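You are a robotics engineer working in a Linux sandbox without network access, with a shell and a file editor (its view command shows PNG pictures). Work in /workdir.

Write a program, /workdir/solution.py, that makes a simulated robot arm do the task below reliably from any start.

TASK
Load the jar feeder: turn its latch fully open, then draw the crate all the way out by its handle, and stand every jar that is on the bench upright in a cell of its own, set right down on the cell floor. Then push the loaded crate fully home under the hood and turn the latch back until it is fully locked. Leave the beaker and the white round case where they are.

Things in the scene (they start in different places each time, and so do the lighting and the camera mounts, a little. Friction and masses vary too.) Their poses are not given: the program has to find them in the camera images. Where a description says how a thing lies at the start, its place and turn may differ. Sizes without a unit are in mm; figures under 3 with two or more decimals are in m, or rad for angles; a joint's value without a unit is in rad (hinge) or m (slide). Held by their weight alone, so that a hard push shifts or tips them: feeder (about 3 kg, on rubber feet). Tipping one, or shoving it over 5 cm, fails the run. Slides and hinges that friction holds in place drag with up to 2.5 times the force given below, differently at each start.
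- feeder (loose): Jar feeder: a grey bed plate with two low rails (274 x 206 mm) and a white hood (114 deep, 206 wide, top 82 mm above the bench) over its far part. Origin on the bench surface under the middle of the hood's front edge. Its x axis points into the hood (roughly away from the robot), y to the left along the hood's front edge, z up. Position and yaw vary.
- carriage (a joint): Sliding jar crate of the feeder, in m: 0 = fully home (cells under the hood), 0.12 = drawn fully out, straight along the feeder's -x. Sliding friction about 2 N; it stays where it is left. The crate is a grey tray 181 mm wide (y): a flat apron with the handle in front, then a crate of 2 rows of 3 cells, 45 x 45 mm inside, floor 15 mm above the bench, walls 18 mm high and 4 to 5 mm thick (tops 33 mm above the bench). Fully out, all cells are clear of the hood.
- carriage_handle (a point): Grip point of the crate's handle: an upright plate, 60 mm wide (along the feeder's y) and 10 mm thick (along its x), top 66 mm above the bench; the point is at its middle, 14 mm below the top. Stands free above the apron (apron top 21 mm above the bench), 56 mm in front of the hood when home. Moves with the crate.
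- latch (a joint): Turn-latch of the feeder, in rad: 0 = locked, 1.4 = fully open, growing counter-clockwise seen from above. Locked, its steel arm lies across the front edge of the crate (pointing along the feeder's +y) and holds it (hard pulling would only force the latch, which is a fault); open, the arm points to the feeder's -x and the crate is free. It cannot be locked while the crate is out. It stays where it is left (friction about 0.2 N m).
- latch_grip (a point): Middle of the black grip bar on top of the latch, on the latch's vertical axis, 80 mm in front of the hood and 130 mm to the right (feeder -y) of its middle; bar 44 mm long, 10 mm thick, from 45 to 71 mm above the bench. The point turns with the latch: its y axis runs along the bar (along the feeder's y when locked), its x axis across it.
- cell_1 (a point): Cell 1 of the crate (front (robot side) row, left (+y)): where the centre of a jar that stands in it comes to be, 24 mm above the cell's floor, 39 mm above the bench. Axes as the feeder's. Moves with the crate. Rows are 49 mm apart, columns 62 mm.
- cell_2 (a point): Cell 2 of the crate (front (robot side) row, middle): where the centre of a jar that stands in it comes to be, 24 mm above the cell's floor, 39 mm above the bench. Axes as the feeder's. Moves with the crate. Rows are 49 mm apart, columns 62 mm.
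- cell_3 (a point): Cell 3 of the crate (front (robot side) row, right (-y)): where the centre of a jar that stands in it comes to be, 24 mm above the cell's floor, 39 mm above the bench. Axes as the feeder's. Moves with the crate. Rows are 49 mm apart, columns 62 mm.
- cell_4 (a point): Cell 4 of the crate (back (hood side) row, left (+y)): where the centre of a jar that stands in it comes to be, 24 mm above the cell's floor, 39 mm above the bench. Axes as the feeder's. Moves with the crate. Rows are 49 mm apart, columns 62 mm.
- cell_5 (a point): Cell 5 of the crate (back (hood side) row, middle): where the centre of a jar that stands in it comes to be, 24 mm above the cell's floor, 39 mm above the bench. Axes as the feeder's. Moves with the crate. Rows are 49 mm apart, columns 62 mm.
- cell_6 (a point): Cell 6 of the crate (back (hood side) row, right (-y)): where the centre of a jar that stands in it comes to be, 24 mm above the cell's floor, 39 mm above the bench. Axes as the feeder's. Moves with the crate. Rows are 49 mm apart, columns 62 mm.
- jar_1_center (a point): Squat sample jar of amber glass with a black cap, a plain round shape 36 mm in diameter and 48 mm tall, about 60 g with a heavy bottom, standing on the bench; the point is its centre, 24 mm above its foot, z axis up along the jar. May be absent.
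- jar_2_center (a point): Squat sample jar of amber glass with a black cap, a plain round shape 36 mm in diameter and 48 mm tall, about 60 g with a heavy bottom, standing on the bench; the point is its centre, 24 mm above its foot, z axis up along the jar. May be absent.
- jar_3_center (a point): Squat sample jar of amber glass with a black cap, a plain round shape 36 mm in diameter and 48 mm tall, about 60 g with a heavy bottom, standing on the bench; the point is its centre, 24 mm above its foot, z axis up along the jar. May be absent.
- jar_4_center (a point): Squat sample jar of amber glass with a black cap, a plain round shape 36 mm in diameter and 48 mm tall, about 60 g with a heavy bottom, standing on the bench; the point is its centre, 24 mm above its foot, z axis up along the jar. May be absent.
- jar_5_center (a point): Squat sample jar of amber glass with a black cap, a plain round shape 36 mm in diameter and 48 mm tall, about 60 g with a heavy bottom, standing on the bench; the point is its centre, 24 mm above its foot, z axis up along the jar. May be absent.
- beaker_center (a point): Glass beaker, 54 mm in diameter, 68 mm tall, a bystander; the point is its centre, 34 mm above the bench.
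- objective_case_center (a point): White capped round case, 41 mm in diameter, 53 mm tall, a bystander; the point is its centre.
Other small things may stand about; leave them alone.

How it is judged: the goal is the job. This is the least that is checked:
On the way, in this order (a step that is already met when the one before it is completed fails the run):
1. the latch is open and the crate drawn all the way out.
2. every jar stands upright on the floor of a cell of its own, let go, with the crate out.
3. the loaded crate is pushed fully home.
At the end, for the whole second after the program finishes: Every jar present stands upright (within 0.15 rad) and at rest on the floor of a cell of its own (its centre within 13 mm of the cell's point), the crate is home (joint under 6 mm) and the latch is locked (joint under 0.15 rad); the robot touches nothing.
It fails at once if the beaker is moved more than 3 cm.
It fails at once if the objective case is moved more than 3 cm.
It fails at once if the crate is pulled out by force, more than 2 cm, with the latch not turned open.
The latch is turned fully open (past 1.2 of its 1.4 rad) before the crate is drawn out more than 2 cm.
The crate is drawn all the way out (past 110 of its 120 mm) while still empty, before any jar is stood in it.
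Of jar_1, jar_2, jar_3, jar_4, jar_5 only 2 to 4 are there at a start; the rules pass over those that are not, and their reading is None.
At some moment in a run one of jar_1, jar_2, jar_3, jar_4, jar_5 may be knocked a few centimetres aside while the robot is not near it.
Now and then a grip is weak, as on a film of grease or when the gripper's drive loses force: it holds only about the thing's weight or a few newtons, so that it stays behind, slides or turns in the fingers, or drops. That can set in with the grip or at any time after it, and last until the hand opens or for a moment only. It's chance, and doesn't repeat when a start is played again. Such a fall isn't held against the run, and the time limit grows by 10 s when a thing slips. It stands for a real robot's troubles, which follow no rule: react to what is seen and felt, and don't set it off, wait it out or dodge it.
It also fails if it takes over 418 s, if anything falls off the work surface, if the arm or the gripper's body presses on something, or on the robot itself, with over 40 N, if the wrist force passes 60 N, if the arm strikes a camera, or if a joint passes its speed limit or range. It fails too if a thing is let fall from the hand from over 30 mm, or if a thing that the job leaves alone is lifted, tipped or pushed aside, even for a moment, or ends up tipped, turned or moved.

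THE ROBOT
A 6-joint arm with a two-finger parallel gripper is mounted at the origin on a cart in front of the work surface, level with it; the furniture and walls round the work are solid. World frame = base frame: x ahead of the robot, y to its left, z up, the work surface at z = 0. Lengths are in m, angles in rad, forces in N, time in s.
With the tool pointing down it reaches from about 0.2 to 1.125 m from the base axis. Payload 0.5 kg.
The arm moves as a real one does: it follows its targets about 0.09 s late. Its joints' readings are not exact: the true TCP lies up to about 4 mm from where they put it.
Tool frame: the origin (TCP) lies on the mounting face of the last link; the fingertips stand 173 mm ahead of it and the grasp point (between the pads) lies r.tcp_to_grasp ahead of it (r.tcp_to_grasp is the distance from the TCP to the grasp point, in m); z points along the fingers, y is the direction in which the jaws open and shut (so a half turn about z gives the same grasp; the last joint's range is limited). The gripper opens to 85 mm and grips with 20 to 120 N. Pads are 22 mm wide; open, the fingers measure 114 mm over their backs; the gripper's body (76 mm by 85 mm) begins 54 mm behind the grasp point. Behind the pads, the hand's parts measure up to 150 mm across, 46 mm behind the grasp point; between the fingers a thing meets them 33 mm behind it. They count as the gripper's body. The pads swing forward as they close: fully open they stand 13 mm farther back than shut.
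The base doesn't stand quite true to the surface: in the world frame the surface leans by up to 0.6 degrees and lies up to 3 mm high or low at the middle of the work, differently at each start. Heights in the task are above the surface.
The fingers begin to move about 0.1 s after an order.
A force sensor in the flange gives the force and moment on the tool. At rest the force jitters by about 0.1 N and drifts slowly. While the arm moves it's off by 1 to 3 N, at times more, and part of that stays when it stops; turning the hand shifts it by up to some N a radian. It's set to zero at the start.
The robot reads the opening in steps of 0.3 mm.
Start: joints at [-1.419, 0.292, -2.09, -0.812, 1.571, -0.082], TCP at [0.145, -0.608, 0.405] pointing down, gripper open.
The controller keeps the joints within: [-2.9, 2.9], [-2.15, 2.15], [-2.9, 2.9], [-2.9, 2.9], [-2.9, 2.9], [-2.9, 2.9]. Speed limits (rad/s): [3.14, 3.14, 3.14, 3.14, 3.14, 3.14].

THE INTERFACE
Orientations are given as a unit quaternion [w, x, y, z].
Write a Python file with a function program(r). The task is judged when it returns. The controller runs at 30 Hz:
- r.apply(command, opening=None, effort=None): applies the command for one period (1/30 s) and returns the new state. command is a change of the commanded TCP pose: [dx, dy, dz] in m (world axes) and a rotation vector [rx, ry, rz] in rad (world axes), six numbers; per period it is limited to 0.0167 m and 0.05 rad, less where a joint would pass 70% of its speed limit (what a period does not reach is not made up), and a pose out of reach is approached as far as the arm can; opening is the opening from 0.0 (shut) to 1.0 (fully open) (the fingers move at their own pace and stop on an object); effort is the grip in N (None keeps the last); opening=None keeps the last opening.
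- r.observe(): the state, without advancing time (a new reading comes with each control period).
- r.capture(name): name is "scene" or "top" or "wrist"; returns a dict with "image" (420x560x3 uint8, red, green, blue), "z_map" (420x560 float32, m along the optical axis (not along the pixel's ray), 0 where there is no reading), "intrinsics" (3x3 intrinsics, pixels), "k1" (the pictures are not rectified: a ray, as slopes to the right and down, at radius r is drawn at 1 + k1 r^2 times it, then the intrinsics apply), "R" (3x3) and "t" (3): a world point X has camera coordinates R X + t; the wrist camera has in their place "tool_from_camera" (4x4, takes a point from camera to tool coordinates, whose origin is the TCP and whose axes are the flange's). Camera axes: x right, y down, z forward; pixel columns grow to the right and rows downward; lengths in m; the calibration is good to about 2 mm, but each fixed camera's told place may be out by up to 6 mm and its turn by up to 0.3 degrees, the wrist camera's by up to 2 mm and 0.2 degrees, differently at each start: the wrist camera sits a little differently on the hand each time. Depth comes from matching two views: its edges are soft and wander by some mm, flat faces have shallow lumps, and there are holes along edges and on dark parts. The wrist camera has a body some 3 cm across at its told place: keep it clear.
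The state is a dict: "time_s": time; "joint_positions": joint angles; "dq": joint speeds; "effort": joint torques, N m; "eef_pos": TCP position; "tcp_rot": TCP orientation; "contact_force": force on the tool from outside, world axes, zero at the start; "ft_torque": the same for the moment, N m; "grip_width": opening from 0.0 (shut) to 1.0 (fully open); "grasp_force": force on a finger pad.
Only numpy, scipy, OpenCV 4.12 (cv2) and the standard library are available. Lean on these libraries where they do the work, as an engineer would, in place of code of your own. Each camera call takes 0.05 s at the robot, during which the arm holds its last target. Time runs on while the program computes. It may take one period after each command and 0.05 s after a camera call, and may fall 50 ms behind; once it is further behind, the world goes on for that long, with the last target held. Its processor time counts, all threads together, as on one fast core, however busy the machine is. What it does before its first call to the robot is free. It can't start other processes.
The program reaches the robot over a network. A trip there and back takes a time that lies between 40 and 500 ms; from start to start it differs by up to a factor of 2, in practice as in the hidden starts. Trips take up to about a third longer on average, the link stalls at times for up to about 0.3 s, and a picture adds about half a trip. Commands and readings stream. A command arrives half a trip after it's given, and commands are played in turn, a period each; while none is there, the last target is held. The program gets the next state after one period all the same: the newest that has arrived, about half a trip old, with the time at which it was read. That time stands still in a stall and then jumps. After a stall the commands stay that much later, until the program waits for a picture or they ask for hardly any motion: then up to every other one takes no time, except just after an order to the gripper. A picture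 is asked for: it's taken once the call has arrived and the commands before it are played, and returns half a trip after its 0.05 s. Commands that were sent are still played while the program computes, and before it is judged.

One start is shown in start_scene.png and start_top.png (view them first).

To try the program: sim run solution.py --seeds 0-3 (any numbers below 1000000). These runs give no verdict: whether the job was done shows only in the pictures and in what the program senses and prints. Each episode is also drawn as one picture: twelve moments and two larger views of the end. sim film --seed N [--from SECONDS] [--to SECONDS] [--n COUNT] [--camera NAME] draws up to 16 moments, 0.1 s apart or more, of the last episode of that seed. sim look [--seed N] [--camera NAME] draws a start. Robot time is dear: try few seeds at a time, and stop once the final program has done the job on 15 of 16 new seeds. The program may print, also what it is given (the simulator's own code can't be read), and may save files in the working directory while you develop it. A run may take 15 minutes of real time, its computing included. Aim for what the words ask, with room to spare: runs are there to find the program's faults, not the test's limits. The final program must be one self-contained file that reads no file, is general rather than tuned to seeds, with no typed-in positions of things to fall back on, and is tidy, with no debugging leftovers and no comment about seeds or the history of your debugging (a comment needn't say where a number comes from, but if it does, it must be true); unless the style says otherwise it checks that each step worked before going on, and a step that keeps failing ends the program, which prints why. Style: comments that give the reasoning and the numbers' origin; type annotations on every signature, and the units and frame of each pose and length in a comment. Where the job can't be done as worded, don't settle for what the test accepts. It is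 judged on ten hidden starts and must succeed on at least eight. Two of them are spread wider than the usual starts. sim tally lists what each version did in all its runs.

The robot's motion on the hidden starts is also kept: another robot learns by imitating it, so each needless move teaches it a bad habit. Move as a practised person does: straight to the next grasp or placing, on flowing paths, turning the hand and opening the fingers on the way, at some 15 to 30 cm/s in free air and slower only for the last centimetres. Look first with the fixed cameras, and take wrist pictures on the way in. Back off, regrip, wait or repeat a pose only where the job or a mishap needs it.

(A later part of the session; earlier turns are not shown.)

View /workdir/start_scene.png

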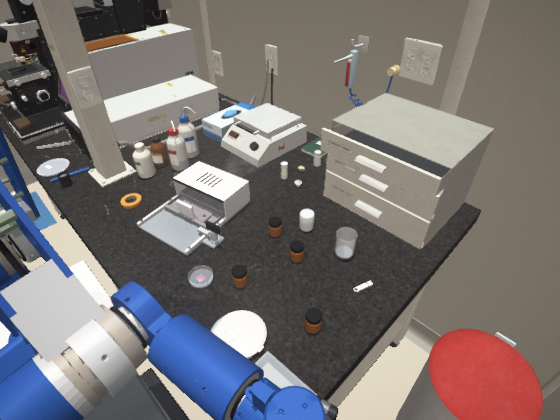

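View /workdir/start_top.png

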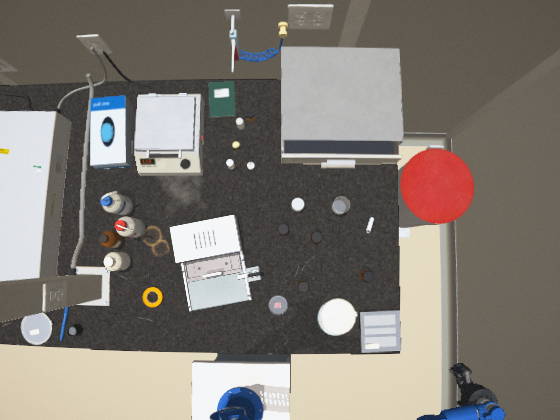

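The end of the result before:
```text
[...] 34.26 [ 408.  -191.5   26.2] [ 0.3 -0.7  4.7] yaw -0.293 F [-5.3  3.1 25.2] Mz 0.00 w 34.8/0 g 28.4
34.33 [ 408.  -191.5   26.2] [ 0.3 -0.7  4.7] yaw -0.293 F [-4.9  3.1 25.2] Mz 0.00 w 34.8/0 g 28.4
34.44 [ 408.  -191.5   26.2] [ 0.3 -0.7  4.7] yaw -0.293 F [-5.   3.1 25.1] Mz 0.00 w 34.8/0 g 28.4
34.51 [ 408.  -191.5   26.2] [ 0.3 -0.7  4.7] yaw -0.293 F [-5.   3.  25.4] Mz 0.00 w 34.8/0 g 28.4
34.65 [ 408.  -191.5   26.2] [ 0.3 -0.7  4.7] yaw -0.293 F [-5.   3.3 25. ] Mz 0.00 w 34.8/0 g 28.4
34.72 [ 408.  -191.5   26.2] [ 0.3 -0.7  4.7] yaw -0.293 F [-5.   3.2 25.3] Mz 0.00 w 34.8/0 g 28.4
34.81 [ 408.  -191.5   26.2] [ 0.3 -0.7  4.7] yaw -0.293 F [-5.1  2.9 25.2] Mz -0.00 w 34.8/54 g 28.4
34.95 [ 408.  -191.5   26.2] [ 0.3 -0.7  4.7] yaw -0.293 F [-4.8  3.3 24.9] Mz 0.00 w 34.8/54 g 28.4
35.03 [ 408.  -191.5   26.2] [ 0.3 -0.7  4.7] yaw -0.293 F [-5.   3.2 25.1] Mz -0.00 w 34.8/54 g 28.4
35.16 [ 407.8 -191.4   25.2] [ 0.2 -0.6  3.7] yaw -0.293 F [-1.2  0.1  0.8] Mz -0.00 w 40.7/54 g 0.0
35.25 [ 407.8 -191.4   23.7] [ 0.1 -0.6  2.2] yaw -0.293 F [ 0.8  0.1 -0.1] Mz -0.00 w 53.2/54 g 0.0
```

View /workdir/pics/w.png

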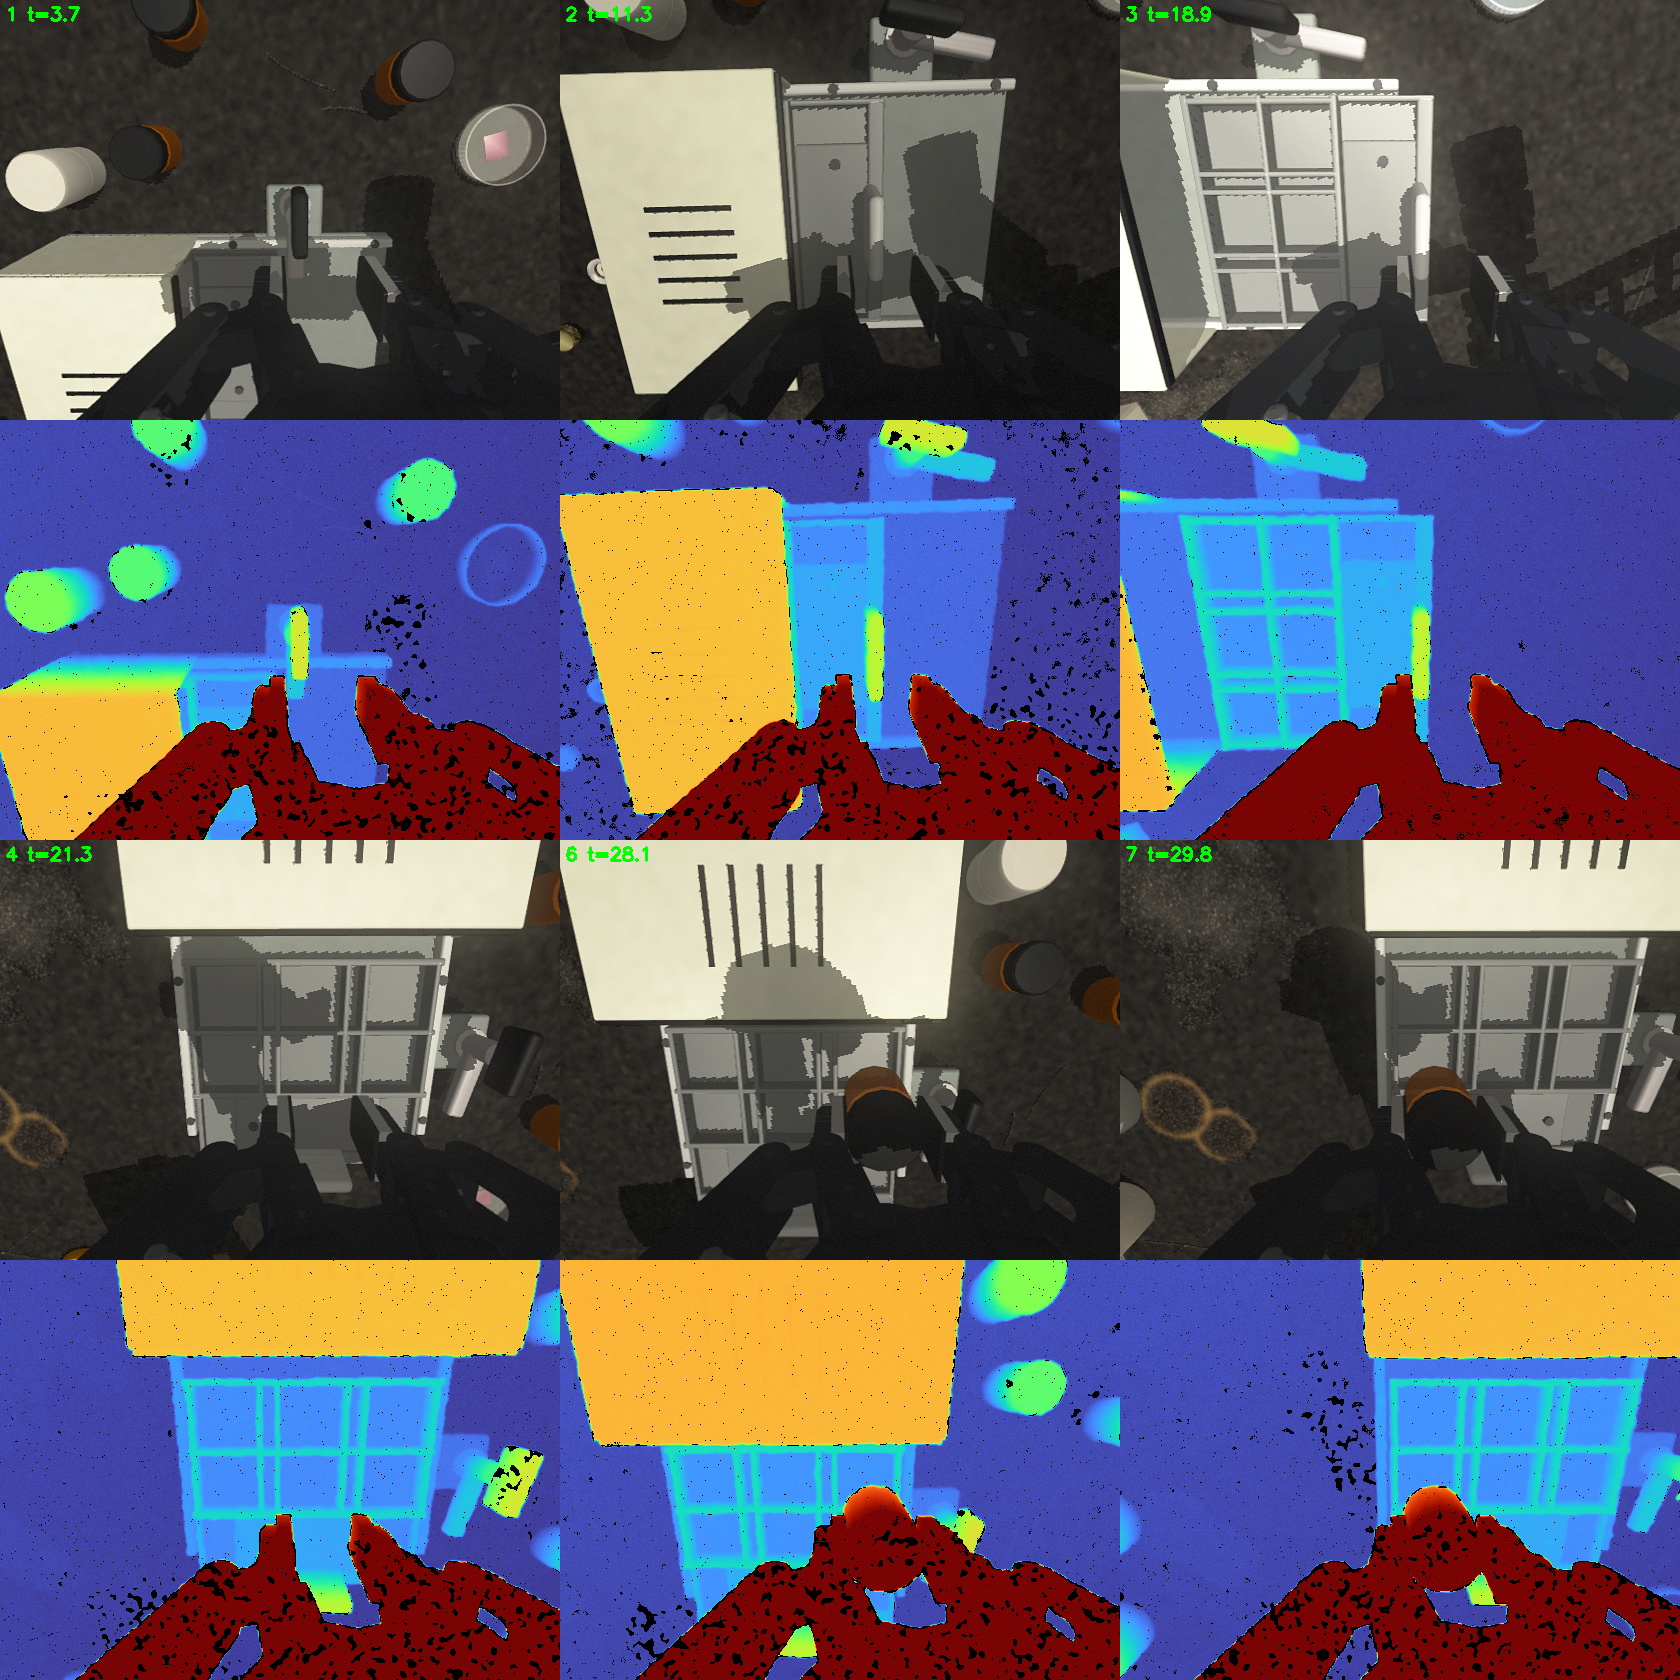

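```bash
cd /workdir; cat > dev/v3.py <<'E'
from u import *
from core import *
import time
d=pickle.load(open('data/ex2.pkl','rb'))
def wv(k):
    n,c,s,i=d['pics'][k]; T=c['tool_from_camera']; R=Rotation.from_quat(s['tcp_rot'],scalar_first=True)
    return View(c,R.as_matrix()@T[:3,:3],s['eef_pos']+R.apply(T[:3,3]+[.0007,.0008,0]),.003),s,R
F=np.array([.6213,-.0188,-.29]); ims=[]
for k in [1,2,3,4,6,7]:
    t=time.time(); v,s,R=wv(k); t1=time.time(); hood,sc=match(v,HOOD,.082,compose(F,.054,0),.01,np.linspace(-.04,.04,9)); print(k,v.plane*1e3,compose(hood,-.054,0),sc,t1-t,time.time()-t1)
    e=v.sample(v.evidence(.082),F,(.16,.14),.082,.0005); e2=v.sample(v.evidence(.033),compose(F,-.06,0),(.16,.14),.033,.0005)
    ims.append(np.vstack([e[::-1,::-1],e2[::-1,::-1]])[::2,::2]*127+128)
    q=local(F,v.points)*1e3; h=v.height*1e3
    if k>=3:
        m=(abs(h-33)<1.5)&(abs(q[...,1])<95)&(q[...,0]>-130)&(q[...,0]<0)
        for ax,mm in ((0,m&(abs(abs(q[...,1])-62)<14)),(1,m&(abs(q[...,0]+42)<12))):
            a=np.sort(q[mm][:,ax]); print('  ',ax,[(g.mean().round(1),round(np.ptp(np.percentile(g,[3,97])),1)) for g in np.split(a,np.flatnonzero(np.diff(a)>2)+1) if len(g)>20])
        print('   wall',np.median(h[m]),'floor',np.median(h[(abs(q[...,0]+42)<12)&(abs(q[...,1])<12)&(h<25)]))
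        m=(abs(h-66)<2)&(abs(q[...,1])<40)&(q[...,0]<-150)
        if m.sum(): print('   handle',np.percentile(q[m],[1,99],axis=0).mean(0))
    if k>=6:
        p=(v.points-s['eef_pos'])@R.as_matrix()*1e3; m=(abs(p[...,1])<6)&(abs(p[...,0])<30)&(p[...,2]>125)&(p[...,2]<215); p=p[m]
        print('   ',[(z,np.median(p[abs(p[:,2]-z)<1,0]).round(1),(abs(p[:,2]-z)<1).sum()) for z in range(140,202,2) if (abs(p[:,2]-z)<1).any()])
cv2.imwrite('pics/w.png',np.hstack(ims).astype(np.uint8))
E
python3 dev/v3.py | sed 's/np.float64//g;s/np.int64//g'
```

View /workdir/pics/w.png

```text
1 [ 5.54132039 -1.88770759 -3.34257313] [ 0.62294999 -0.0221434  -0.30611414] 0.3268116 0.03227710723876953 0.04451775550842285
2 [ 3.91260328 -1.79509332 -2.97968385] [ 0.62142797 -0.01851021 -0.29523637] 0.6915673 0.009897470474243164 0.04918813705444336
3 [ 7.57377314 -1.6592514  -2.91685273] [ 0.61777431 -0.02027081 -0.30392773] 0.27019185 0.007859945297241211 0.045694828033447266
   0 [((-115.3), (4.6)), ((-65.9), (3.9)), ((-17.4), (4.8))]
   1 [((-88.6), (3.4)), ((-40.1), (2.9)), ((-27.0), (3.8)), ((21.8), (3.9)), ((34.5), (3.3)), ((83.9), (3.9))]
   wall 33.030685 floor 15.485905
   handle [-173.28694589   -3.22214987]
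4 [ 4.15868088  1.37121767 -2.74821459] [ 0.61975793 -0.02139454 -0.2870044 ] 0.44006526 0.005968570709228516 0.04282999038696289
   0 [((-115.9), (4.9)), ((-66.7), (3.6)), ((-17.4), (3.3))]
   1 [((-88.7), (3.9)), ((-39.5), (3.1)), ((-26.5), (3.0)), ((22.0), (2.1)), ((34.8), (2.9)), ((83.2), (2.8))]
   wall 33.026268 floor 15.433432
   handle [-174.98185014  -19.18582696]
6 [ 7.21445597 -0.14807228 -2.71730664] [ 0.62134556 -0.02123804 -0.2875487 ] 0.5643977 0.008121728897094727 0.05632424354553223
   0 [((-114.4), (4.2)), ((-65.7), (3.9)), ((-16.1), (4.6))]
   1 [((-87.6), (3.3)), ((-39.0), (3.1)), ((-26.4), (3.6)), ((22.1), (3.3)), ((34.9), (3.5)), ((83.1), (3.6))]
   wall 33.042213 floor 15.548006
   handle [-170.95655267  -10.3076114 ]
    [(142, (-27.6), (1)), (150, (-1.8), (814)), (152, (0.0), (843)), (154, (15.0), (54)), (156, (15.0), (54)), (158, (15.1), (48)), (160, (15.1), (54)), (162, (15.2), (52)), (164, (15.0), (29)), (166, (15.0), (46)), (168, (15.1), (63)), (170, (15.2), (38)), (172, (15.3), (32)), (174, (15.1), (32)), (176, (15.1), (34)), (178, (15.1), (41)), (180, (15.2), (34)), (182, (15.2), (27)), (184, (15.4), (32)), (186, (15.2), (39)), (188, (15.6), (23)), (190, (15.4), (28)), (192, (15.5), (26)), (194, (15.7), (16)), (196, (15.0), (15)), (198, (14.4), (3)), (200, (13.9), (1))]
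7 [ 6.71930098  0.84348239 -3.09544089] [ 0.6198707  -0.02057406 -0.28651021] 0.3330671 0.007025957107543945 0.049216508865356445
   0 [((-115.9), (5.0)), ((-66.7), (3.2)), ((-17.5), (2.8))]
   1 [((-87.7), (4.3)), ((-38.0), (3.9)), ((-25.5), (4.2)), ((23.4), (3.8)), ((36.8), (3.4)), ((85.3), (2.2))]
   wall 33.036774 floor 15.436863
   handle [-169.80510831   19.02520654]
    [(140, (-26.8), (1)), (144, (-23.0), (1)), (150, (-1.1), (803)), (152, (-1.0), (870)), (154, (14.9), (61)), (156, (14.9), (51)), (158, (15.0), (41)), (160, (14.9), (45)), (162, (15.0), (52)), (164, (14.9), (29)), (166, (14.6), (51)), (168, (15.0), (64)), (170, (15.5), (41)), (172, (15.3), (35)), (174, (15.3), (38)), (176, (15.3), (33)), (178, (15.4), (39)), (180, (15.3), (33)), (182, (15.4), (28)), (184, (15.5), (32)), (186, (15.3), (25)), (188, (15.4), (28)), (190, (15.4), (23)), (192, (15.2), (25)), (194, (15.2), (20)), (196, (15.3), (6)), (198, (14.1), (5)), (200, (13.6), (6))]
```

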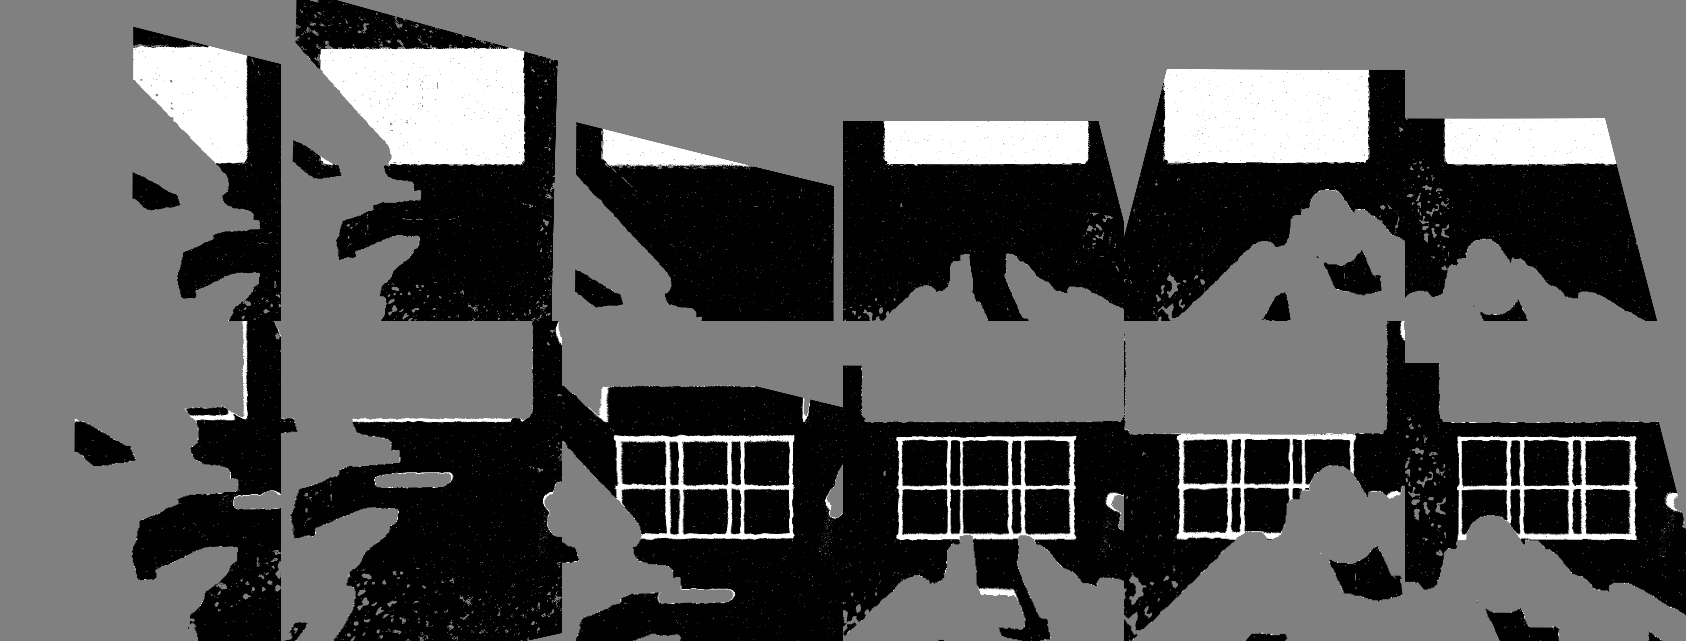

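```bash
cd /workdir; python3 dev/tr.py data/ex2.pkl 20.9 21.6 2; echo;  python3 dev/tr.py data/ex2.pkl 22.8 32.6 3; cat >> dev/v3.py <<'E'
v,s,R=wv(5); J,sc=match(v,CAP,.048,np.array([.407,-.19,0]),.02); print(J,sc,s['eef_pos'],v.bench(J))
ims=[]
def plot(p,ims):
    for a,b in((0,1),(0,2),(1,2)):
        im=np.zeros((600,600,3),np.uint8)
        for q in p: cv2.circle(im,(int(300+q[a]*9),int(300-q[b]*9)),1,(255,255,255))
        if b==1: cv2.circle(im,(300,300),18*9,(0,0,255))
        else: cv2.rectangle(im,(300-162,300-216),(300+162,300+216),(0,0,255))
        ims.append(im)
q=np.dstack([local(np.array([*J[:2],-.29]),v.points),v.height-.024])*1e3; plot(q[(abs(q)<30).all(-1)],ims)
v,s,R=wv(6); p=(v.points-s['eef_pos'])@R.as_matrix()*1e3; q=(p-[0,0,175])*[1,1,-1]; plot(q[(abs(q)<30).all(-1)&(abs(q[...,1])<17)],ims)
cv2.imwrite('pics/w.png',np.vstack([np.hstack(ims[:3]),np.hstack(ims[3:])]))
E
python3 dev/v3.py | tail -1
```

View /workdir/pics/w.png

```text
21.40 [534.9   7.5 111.8] [-0.2  0.3  1.8] yaw -0.291 F [ 0.   0.3 -0.4] Mz -0.00 w 30.1/54 g 0.0
21.46 [535.    7.2 111.5] [-0.1  0.1  1.5] yaw -0.292 F [ 0.7  0.2 -0.2] Mz -0.02 w 30.1/54 g 0.0
21.52 [535.    7.  111.3] [0.5 0.7 1.3] yaw -0.292 F [ 0.6 -0.2  0. ] Mz -0.01 w 30.1/54 g 0.0
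21.60 [535.    6.8 111.2] [2.1 2.8 1.2] yaw -0.292 F [ 0.4  0.3 -0.3] Mz -0.01 w 30.1/54 g 0.0

22.80 [ 432.2 -145.8  108.2] [29.6 40.3 -1.8] yaw -0.292 F [ 1.9  0.1 -0.8] Mz -0.01 w 54.1/54 g 0.0
22.88 [ 421.7 -161.1  108.2] [19.7 25.9 -1.7] yaw -0.293 F [ 0.5  0.2 -0.8] Mz -0.01 w 54.1/54 g 0.0
22.95 [ 414.5 -171.4  108.3] [12.5 15.6 -1.7] yaw -0.294 F [ 0.1  1.  -0.6] Mz -0.01 w 54.1/54 g 0.0
23.48 [ 402.  -187.8  111.1] [-0.  -0.7  1.3] yaw -0.293 F [ 0.1  0.2 -0.3] Mz -0.01 w 54.1/54 g 0.0
23.60 [ 402.  -187.7  111.2] [-0.7 -0.3  4.2] yaw -0.293 F [ 0.9  0.2 -0.4] Mz -0.01 w 54.1/54 g 0.0
23.68 [ 401.9 -187.7  111.2] [-2.5  1.  12.3] yaw -0.293 F [ 0.7  0.1 -0.6] Mz -0.01 w 54.1/54 g 0.0
23.81 [ 401.9 -187.7  111.3] [-4.6  2.4 23.5] yaw -0.293 F [ 0.4  0.3 -0.6] Mz -0.01 w 54.1/54 g 0.0
23.90 [ 402.  -187.7  111.8] [-5.5  3.  34.6] yaw -0.293 F [0.8 0.5 0.1] Mz -0.00 w 54.1/54 g 0.0
24.01 [ 403.1 -188.4  109. ] [-4.5  2.4 41.6] yaw -0.293 F [-0.1  0.5  0.3] Mz -0.01 w 54.1/54 g 0.0
24.09 [ 404.8 -189.4  100.8] [-2.9  1.4 42.9] yaw -0.293 F [ 0.8  0.2 -0.6] Mz -0.01 w 54.1/54 g 0.0
24.16 [ 406.2 -190.3   93. ] [-1.5  0.5 44.7] yaw -0.293 F [-0.5 -0.3 -1.4] Mz 0.00 w 54.1/54 g 0.0
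24.31 [ 407.8 -191.3   76.9] [ 0.2 -0.5 38.1] yaw -0.293 F [0.  0.1 0.5] Mz -0.01 w 54.1/54 g 0.0
24.38 [ 407.9 -191.4   69.6] [ 0.2 -0.5 39.1] yaw -0.293 F [-0.2  0.8  0.5] Mz -0.01 w 54.1/54 g 0.0
24.50 [ 408.  -191.4   58.4] [ 0.3 -0.6 32.8] yaw -0.293 F [0.2 0.9 0.3] Mz -0.00 w 54.1/54 g 0.0
24.58 [ 408.  -191.4   50.5] [ 0.3 -0.6 26. ] yaw -0.293 F [ 0.5  0.1 -0. ] Mz -0.01 w 54.1/54 g 0.0
24.71 [ 408.1 -191.5   38.8] [ 0.4 -0.6 14.4] yaw -0.293 F [ 0.3 -0.2 -0.2] Mz -0.00 w 54.1/0 g 0.0
24.81 [ 408.  -191.4   31. ] [ 0.3 -0.6  6.6] yaw -0.293 F [-0.1 -0.1  0.1] Mz -0.01 w 54.1/0 g 0.0
24.91 [ 407.8 -191.3   27. ] [ 0.2 -0.5  2.5] yaw -0.293 F [0.2 0.2 0.3] Mz -0.01 w 54.1/0 g 0.0
25.00 [ 407.8 -191.3   26.1] [ 0.1 -0.5  1.7] yaw -0.293 F [0.6 0.4 0.4] Mz -0.00 w 54.1/0 g 0.0
25.07 [ 407.8 -191.3   26.1] [ 0.1 -0.5  1.7] yaw -0.293 F [0.5 0.2 0. ] Mz -0.00 w 46.8/0 g 0.0
25.21 [ 407.8 -191.3   26.3] [ 0.2 -0.5  1.8] yaw -0.293 F [-0.3  0.1  2.5] Mz 0.00 w 34.8/0 g 26.3
25.31 [ 407.8 -191.3   26.3] [ 0.2 -0.5  1.8] yaw -0.293 F [0.2 0.1 2.1] Mz -0.01 w 34.8/0 g 26.4
25.38 [ 407.8 -191.3   26.3] [ 0.2 -0.5  1.8] yaw -0.293 F [-0.   0.1  2. ] Mz -0.01 w 34.8/0 g 26.4
25.48 [ 407.8 -191.3   26.3] [ 0.2 -0.5  1.9] yaw -0.293 F [0.1 0.3 2.1] Mz -0.01 w 34.8/0 g 26.4
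25.61 [ 407.8 -191.3   26.3] [ 0.2 -0.5  1.8] yaw -0.293 F [0.1 0.3 2.3] Mz -0.00 w 34.8/0 g 26.4
25.71 [ 407.8 -191.3   26.3] [ 0.2 -0.5  1.8] yaw -0.293 F [-1.2  0.8  8.3] Mz -0.01 w 34.8/0 g 26.8
25.74 [ 407.8 -191.3   26.3] [ 0.2 -0.5  1. ] yaw -0.293 F [-1.2  0.3  8.5] Mz 0.00 w 34.8/0 g 26.8
25.88 [ 407.8 -191.3   26.3] [ 0.2 -0.5 -3.1] yaw -0.293 F [-1.4  0.8  8.4] Mz -0.01 w 34.8/0 g 26.8
26.00 [ 407.8 -191.3   26.2] [  0.2  -0.5 -12.7] yaw -0.293 F [-1.1  0.9  8.5] Mz -0.01 w 34.8/0 g 26.8
26.08 [ 407.8 -191.3   26.3] [  0.2  -0.5 -27.7] yaw -0.293 F [-1.1  0.6  8.6] Mz -0.00 w 34.8/0 g 26.8
26.20 [ 407.8 -191.3   26.3] [  0.1  -0.5 -45.9] yaw -0.293 F [ 2.  -0.2  3.5] Mz -0.01 w 34.8/0 g 26.5
26.31 [ 407.2 -190.9   30.9] [ -1.3  -0.8 -59.6] yaw -0.293 F [ 0.7 -0.3 -1.9] Mz -0.01 w 34.8/0 g 26.1
26.38 [ 407.  -190.8   39.9] [ -5.6  -3.8 -65.6] yaw -0.293 F [ 1.1  0.3 -1.6] Mz -0.01 w 34.8/0 g 26.1
26.46 [ 406.3 -190.4   51.6] [-15.7 -10.8 -63.5] yaw -0.293 F [-0.3  0.3 -1.1] Mz 0.00 w 34.8/0 g 26.1
26.60 [ 404.8 -189.5   76.9] [-32.  -21.7 -42.2] yaw -0.293 F [ 1.1  2.1 -0.8] Mz -0.01 w 34.8/0 g 26.1
26.68 [ 406.3 -188.8   91.3] [-48.6 -35.3 -28.6] yaw -0.293 F [ 0.2  0.4 -1.2] Mz -0.01 w 34.8/0 g 26.1
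26.79 [ 412.7 -184.3  105.5] [-61.1 -45.7 -14.5] yaw -0.295 F [-0.5 -0.9 -0.2] Mz -0.00 w 34.8/0 g 26.1
26.84 [ 417.4 -180.7  109.6] [-75.3 -57.  -10.4] yaw -0.296 F [-1.5 -1.  -1.3] Mz 0.01 w 34.8/0 g 26.1
27.01 [ 442.6 -161.1  116.7] [-69.  -52.3  -3.3] yaw -0.296 F [-1.3  0.3 -1. ] Mz -0.00 w 34.8/0 g 26.1
27.10 [ 459.6 -147.8  119.3] [-70.6 -53.6  -0.7] yaw -0.295 F [ 0.5 -1.   0.1] Mz -0.01 w 34.8/0 g 26.1
27.20 [ 478.4 -133.   119.9] [-68.  -51.6  -0.1] yaw -0.295 F [ 0.2 -0.9 -0.9] Mz 0.00 w 34.8/0 g 26.1
27.30 [ 497.3 -118.2  119.9] [-60.4 -45.8  -0.1] yaw -0.295 F [ 1.3 -0.7  0.2] Mz -0.01 w 34.8/0 g 26.1
27.38 [ 513.1 -106.   119.9] [-50.4 -38.1  -0.1] yaw -0.294 F [ 0.9 -0.5 -1. ] Mz 0.00 w 34.8/0 g 26.1
27.51 [535.3 -88.8 119.9] [-29.8 -22.1  -0.1] yaw -0.294 F [ 0.6  0.4 -0.6] Mz -0.00 w 34.8/0 g 26.1
27.61 [549.9 -77.8 120.1] [-15.2 -11.2   0.1] yaw -0.294 F [ 2.6  0.7 -0.7] Mz 0.00 w 34.8/0 g 26.1
28.12 [564.8 -67.2 121.1] [-0.4 -0.6  1.1] yaw -0.293 F [-0.1 -0.2 -0.6] Mz 0.00 w 34.8/0 g 26.1
28.20 [564.9 -67.2 121.2] [-0.1 -1.6  1.2] yaw -0.293 F [ 0.   0.1 -0.9] Mz 0.00 w 34.8/0 g 26.1
28.32 [565.1 -67.1 121.2] [ 0.5 -6.5  1.2] yaw -0.293 F [ 0.  -0.2 -0.4] Mz 0.00 w 34.8/0 g 26.1
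28.42 [565.1 -67.  121.3] [  1.6 -18.2   1.3] yaw -0.292 F [-0.2  0.  -0.9] Mz 0.01 w 34.8/0 g 26.1
28.51 [565.2 -66.7 121.3] [  3.3 -36.3   1.3] yaw -0.293 F [ 0.3  0.  -0.7] Mz -0.00 w 34.8/0 g 26.1
28.62 [565.5 -63.3 121.3] [  5.8 -55.4   1.3] yaw -0.294 F [ 0.1 -1.3 -0.9] Mz -0.01 w 34.8/0 g 26.1
28.71 [566.3 -56.4 121.3] [  8.6 -71.9   1.3] yaw -0.294 F [ 0.7 -0.9 -0.9] Mz -0.01 w 34.8/0 g 26.1
28.77 [566.1 -47.1 120.7] [ 10.4 -84.2   0.7] yaw -0.295 F [ 0.7 -0.2 -0.4] Mz -0.01 w 34.8/0 g 26.1
28.83 [565.  -36.4 119.5] [ 10.8 -89.9  -0.4] yaw -0.294 F [ 0.8 -0.7 -0.5] Mz -0.01 w 34.8/0 g 26.1
28.83 [565.  -36.4 119.5] [ 11.6 -99.2  -0.4] yaw -0.294 F [ 0.8 -0.7 -0.5] Mz -0.01 w 34.8/0 g 26.1
29.12 [559.1  22.4 116.3] [  6.1 -43.7  -3.7] yaw -0.288 F [-0.   1.3 -1.1] Mz 0.00 w 34.8/0 g 26.1
29.22 [558.5  23.9 117.7] [  5.5 -42.6  -2.3] yaw -0.289 F [ 0.9 -0.5 -0.7] Mz -0.02 w 34.8/0 g 26.1
29.29 [557.8  28.  118.8] [  4.8 -38.5  -1.2] yaw -0.295 F [ 1.3 -2.2 -1.4] Mz -0.03 w 34.8/0 g 26.1
29.96 [553.   66.6 121.3] [0.4 0.7 1.3] yaw -0.292 F [ 0.6 -0.6 -0.9] Mz -0.01 w 34.8/0 g 26.1
30.03 [553.   66.6 121.3] [3.  5.4 1.3] yaw -0.292 F [ 0.7 -0.3 -0.6] Mz -0.01 w 34.8/0 g 26.1
30.16 [553.   66.7 121.3] [ 9.8 17.4  1.3] yaw -0.292 F [ 0.7 -0.1 -0.7] Mz -0.01 w 34.8/0 g 26.1
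30.25 [553.   66.6 121.3] [20.3 36.   1.3] yaw -0.292 F [ 0.7 -0.5 -0.7] Mz -0.01 w 34.8/0 g 26.1
30.35 [551.2  65.2 121. ] [30.5 55.9  1. ] yaw -0.290 F [ 0.8  1.5 -1.3] Mz -0.00 w 34.8/0 g 26.1
30.45 [546.3  56.7 121.2] [37.7 68.8  1.2] yaw -0.288 F [-0.   0.2 -0.2] Mz -0.01 w 34.8/0 g 26.1
30.51 [541.5  47.9 121.2] [45.  81.4  1.2] yaw -0.288 F [ 1.4  0.7 -0.3] Mz -0.01 w 34.8/0 g 26.1
30.58 [533.6  33.6 121.1] [49.2 88.6  1.1] yaw -0.289 F [ 0.9 -0.8 -0.2] Mz -0.01 w 34.8/0 g 26.1
30.75 [513.5  -2.2 121.1] [41.3 74.3  1.1] yaw -0.290 F [ 1.3  0.2 -1.9] Mz -0.01 w 34.8/0 g 26.1
30.83 [503.4 -20.2 121.2] [43.3 77.7  1.2] yaw -0.291 F [-0.1  0.4 -0.4] Mz -0.00 w 34.8/0 g 26.1
30.96 [488.3 -47.1 121.3] [40.3 72.2  1.3] yaw -0.291 F [ 1.3  1.  -0.2] Mz -0.01 w 34.8/0 g 26.1
31.03 [479.2 -63.2 121.3] [43.3 77.6  1.3] yaw -0.291 F [ 0.4 -0.2  0.4] Mz -0.01 w 34.8/0 g 26.1
31.15 [465.1 -88.2 121.3] [41.  73.4  1.7] yaw -0.291 F [-0.7  0.3 -0. ] Mz -0.00 w 34.8/0 g 26.1
31.24 [ 455.2 -105.7  121.3] [40.5 72.7  4.8] yaw -0.292 F [-0.   1.8 -1. ] Mz -0.01 w 34.8/0 g 26.1
31.31 [ 447.9 -118.8  121.3] [38.5 69.  12.9] yaw -0.291 F [ 0.9  1.7 -1.1] Mz -0.01 w 34.8/0 g 26.1
31.45 [ 431.  -148.7  121.3] [23.3 41.9 25.2] yaw -0.291 F [ 0.2 -0.4  0.3] Mz -0.02 w 34.8/0 g 26.1
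31.55 [ 420.  -168.1  120.7] [12.3 22.7 38.8] yaw -0.292 F [-0.7  0.4 -0.5] Mz 0.00 w 34.8/0 g 26.1
31.65 [ 412.5 -180.9  120.1] [ 4.8  9.9 52.5] yaw -0.293 F [-0.4  0.4  0.7] Mz -0.01 w 34.8/0 g 26.1
31.75 [ 408.5 -188.5  112.3] [ 0.8  2.4 58.9] yaw -0.294 F [ 0.8 -0.5 -0. ] Mz -0.01 w 34.8/0 g 26.1
31.85 [ 407.3 -190.9   99.5] [-0.4 -0.  58.6] yaw -0.294 F [-0.1  1.  -2. ] Mz -0.01 w 34.8/0 g 26.1
31.90 [ 407.2 -191.1   92.8] [-0.5 -0.2 60.2] yaw -0.294 F [ 0.3  0.6 -0.6] Mz -0.00 w 34.8/0 g 26.1
31.92 [ 407.2 -191.1   90.6] [-0.5 -0.2 61.4] yaw -0.293 F [-0.1  0.7 -0.7] Mz 0.01 w 34.8/0 g 26.1
32.11 [ 407.5 -191.2   63.5] [-0.1 -0.4 35.2] yaw -0.293 F [ 0.4 -0.1 -0. ] Mz 0.00 w 34.8/0 g 26.1
32.23 [ 407.4 -191.2   50. ] [-0.2 -0.4 22.2] yaw -0.293 F [ 0.7  0.3 -1. ] Mz -0.01 w 34.8/0 g 26.1
32.35 [ 407.8 -191.4   42. ] [ 0.1 -0.6 14.7] yaw -0.293 F [ 0.5  0.5 -0.1] Mz -0.01 w 34.8/0 g 26.1
32.45 [ 407.8 -191.4   34.1] [ 0.1 -0.6  7.3] yaw -0.293 F [ 0.   1.4 -1.1] Mz -0.01 w 34.8/0 g 26.1
32.55 [ 407.7 -191.4   30.5] [ 0.  -0.5  4.2] yaw -0.293 F [ 0.2  0.5 -0.8] Mz -0.00 w 34.8/0 g 26.1
[ 0.40769016 -0.19077645  0.        ] 0.92891556 [ 0.40210912 -0.18779663  0.28387166] 0.0014448469253708221
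```

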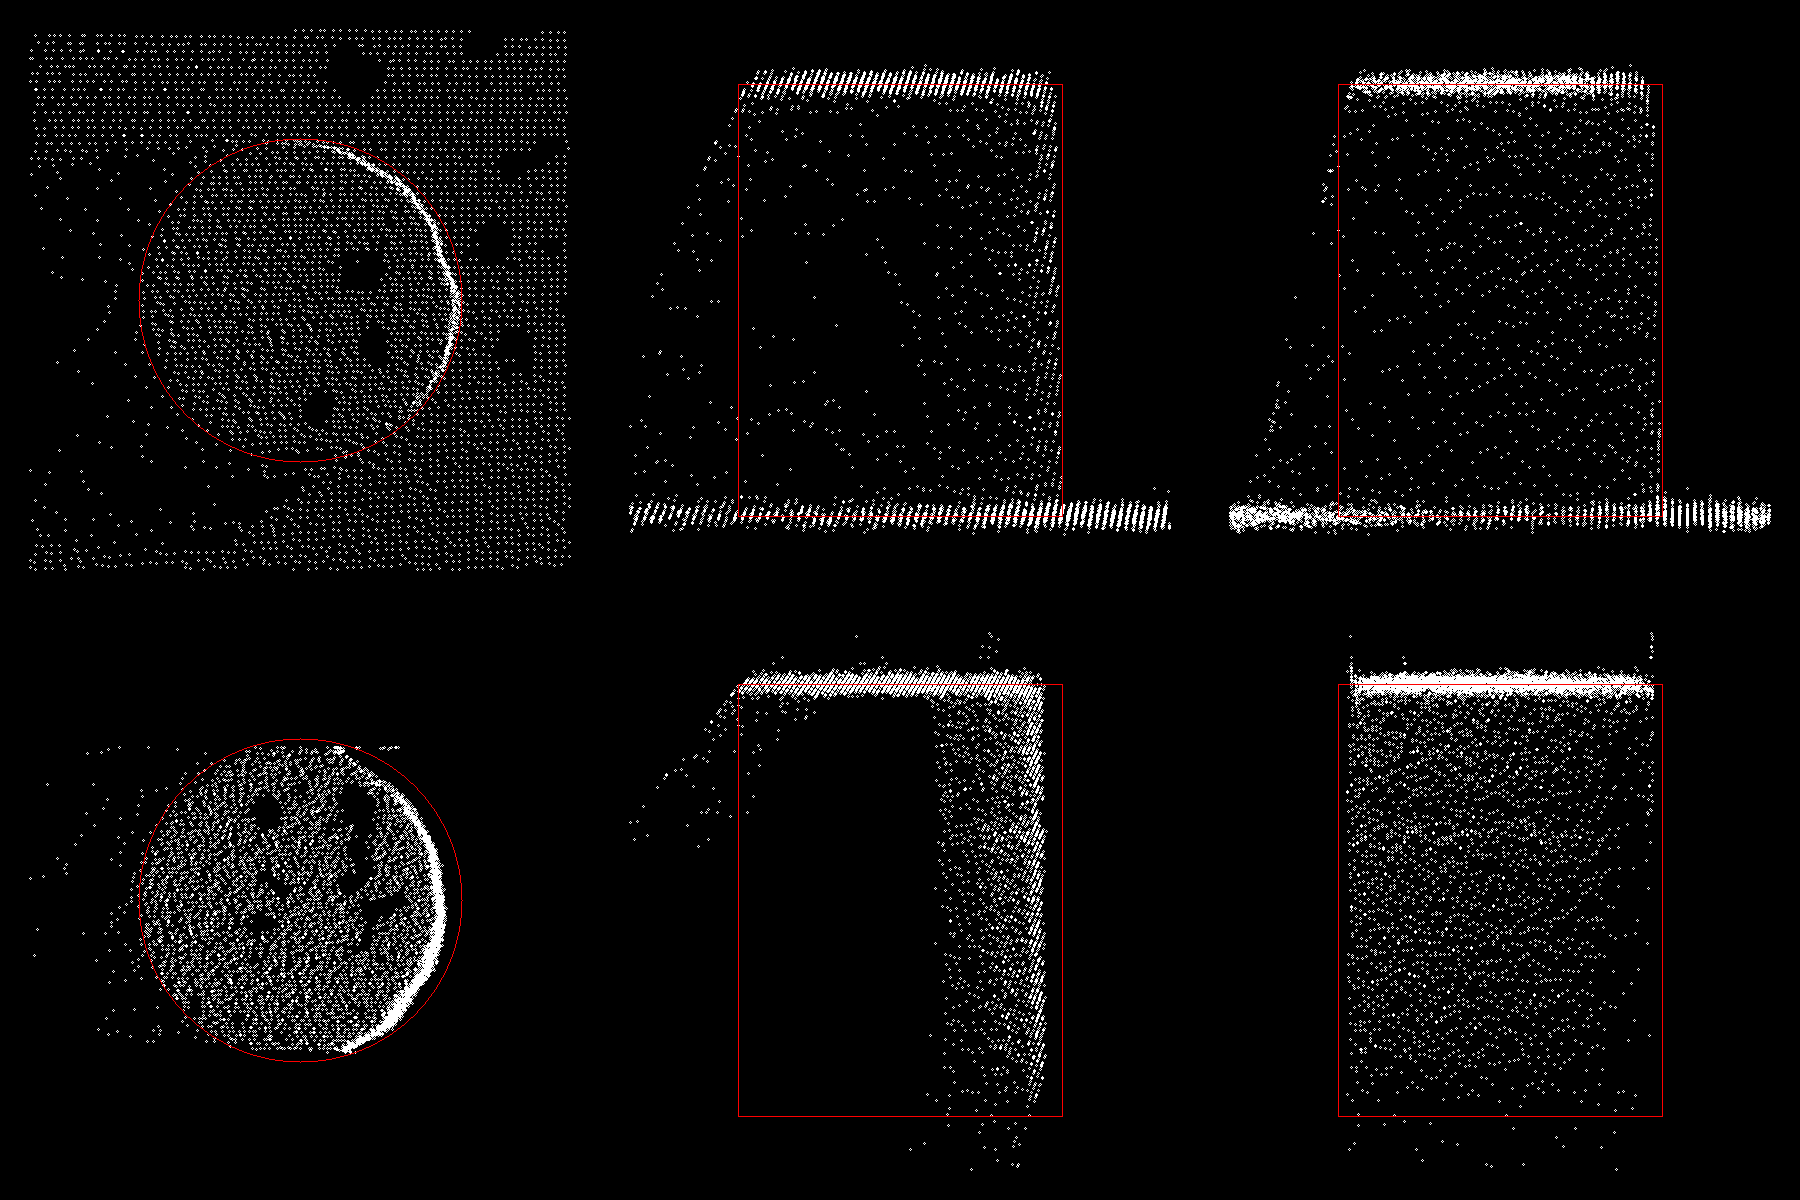

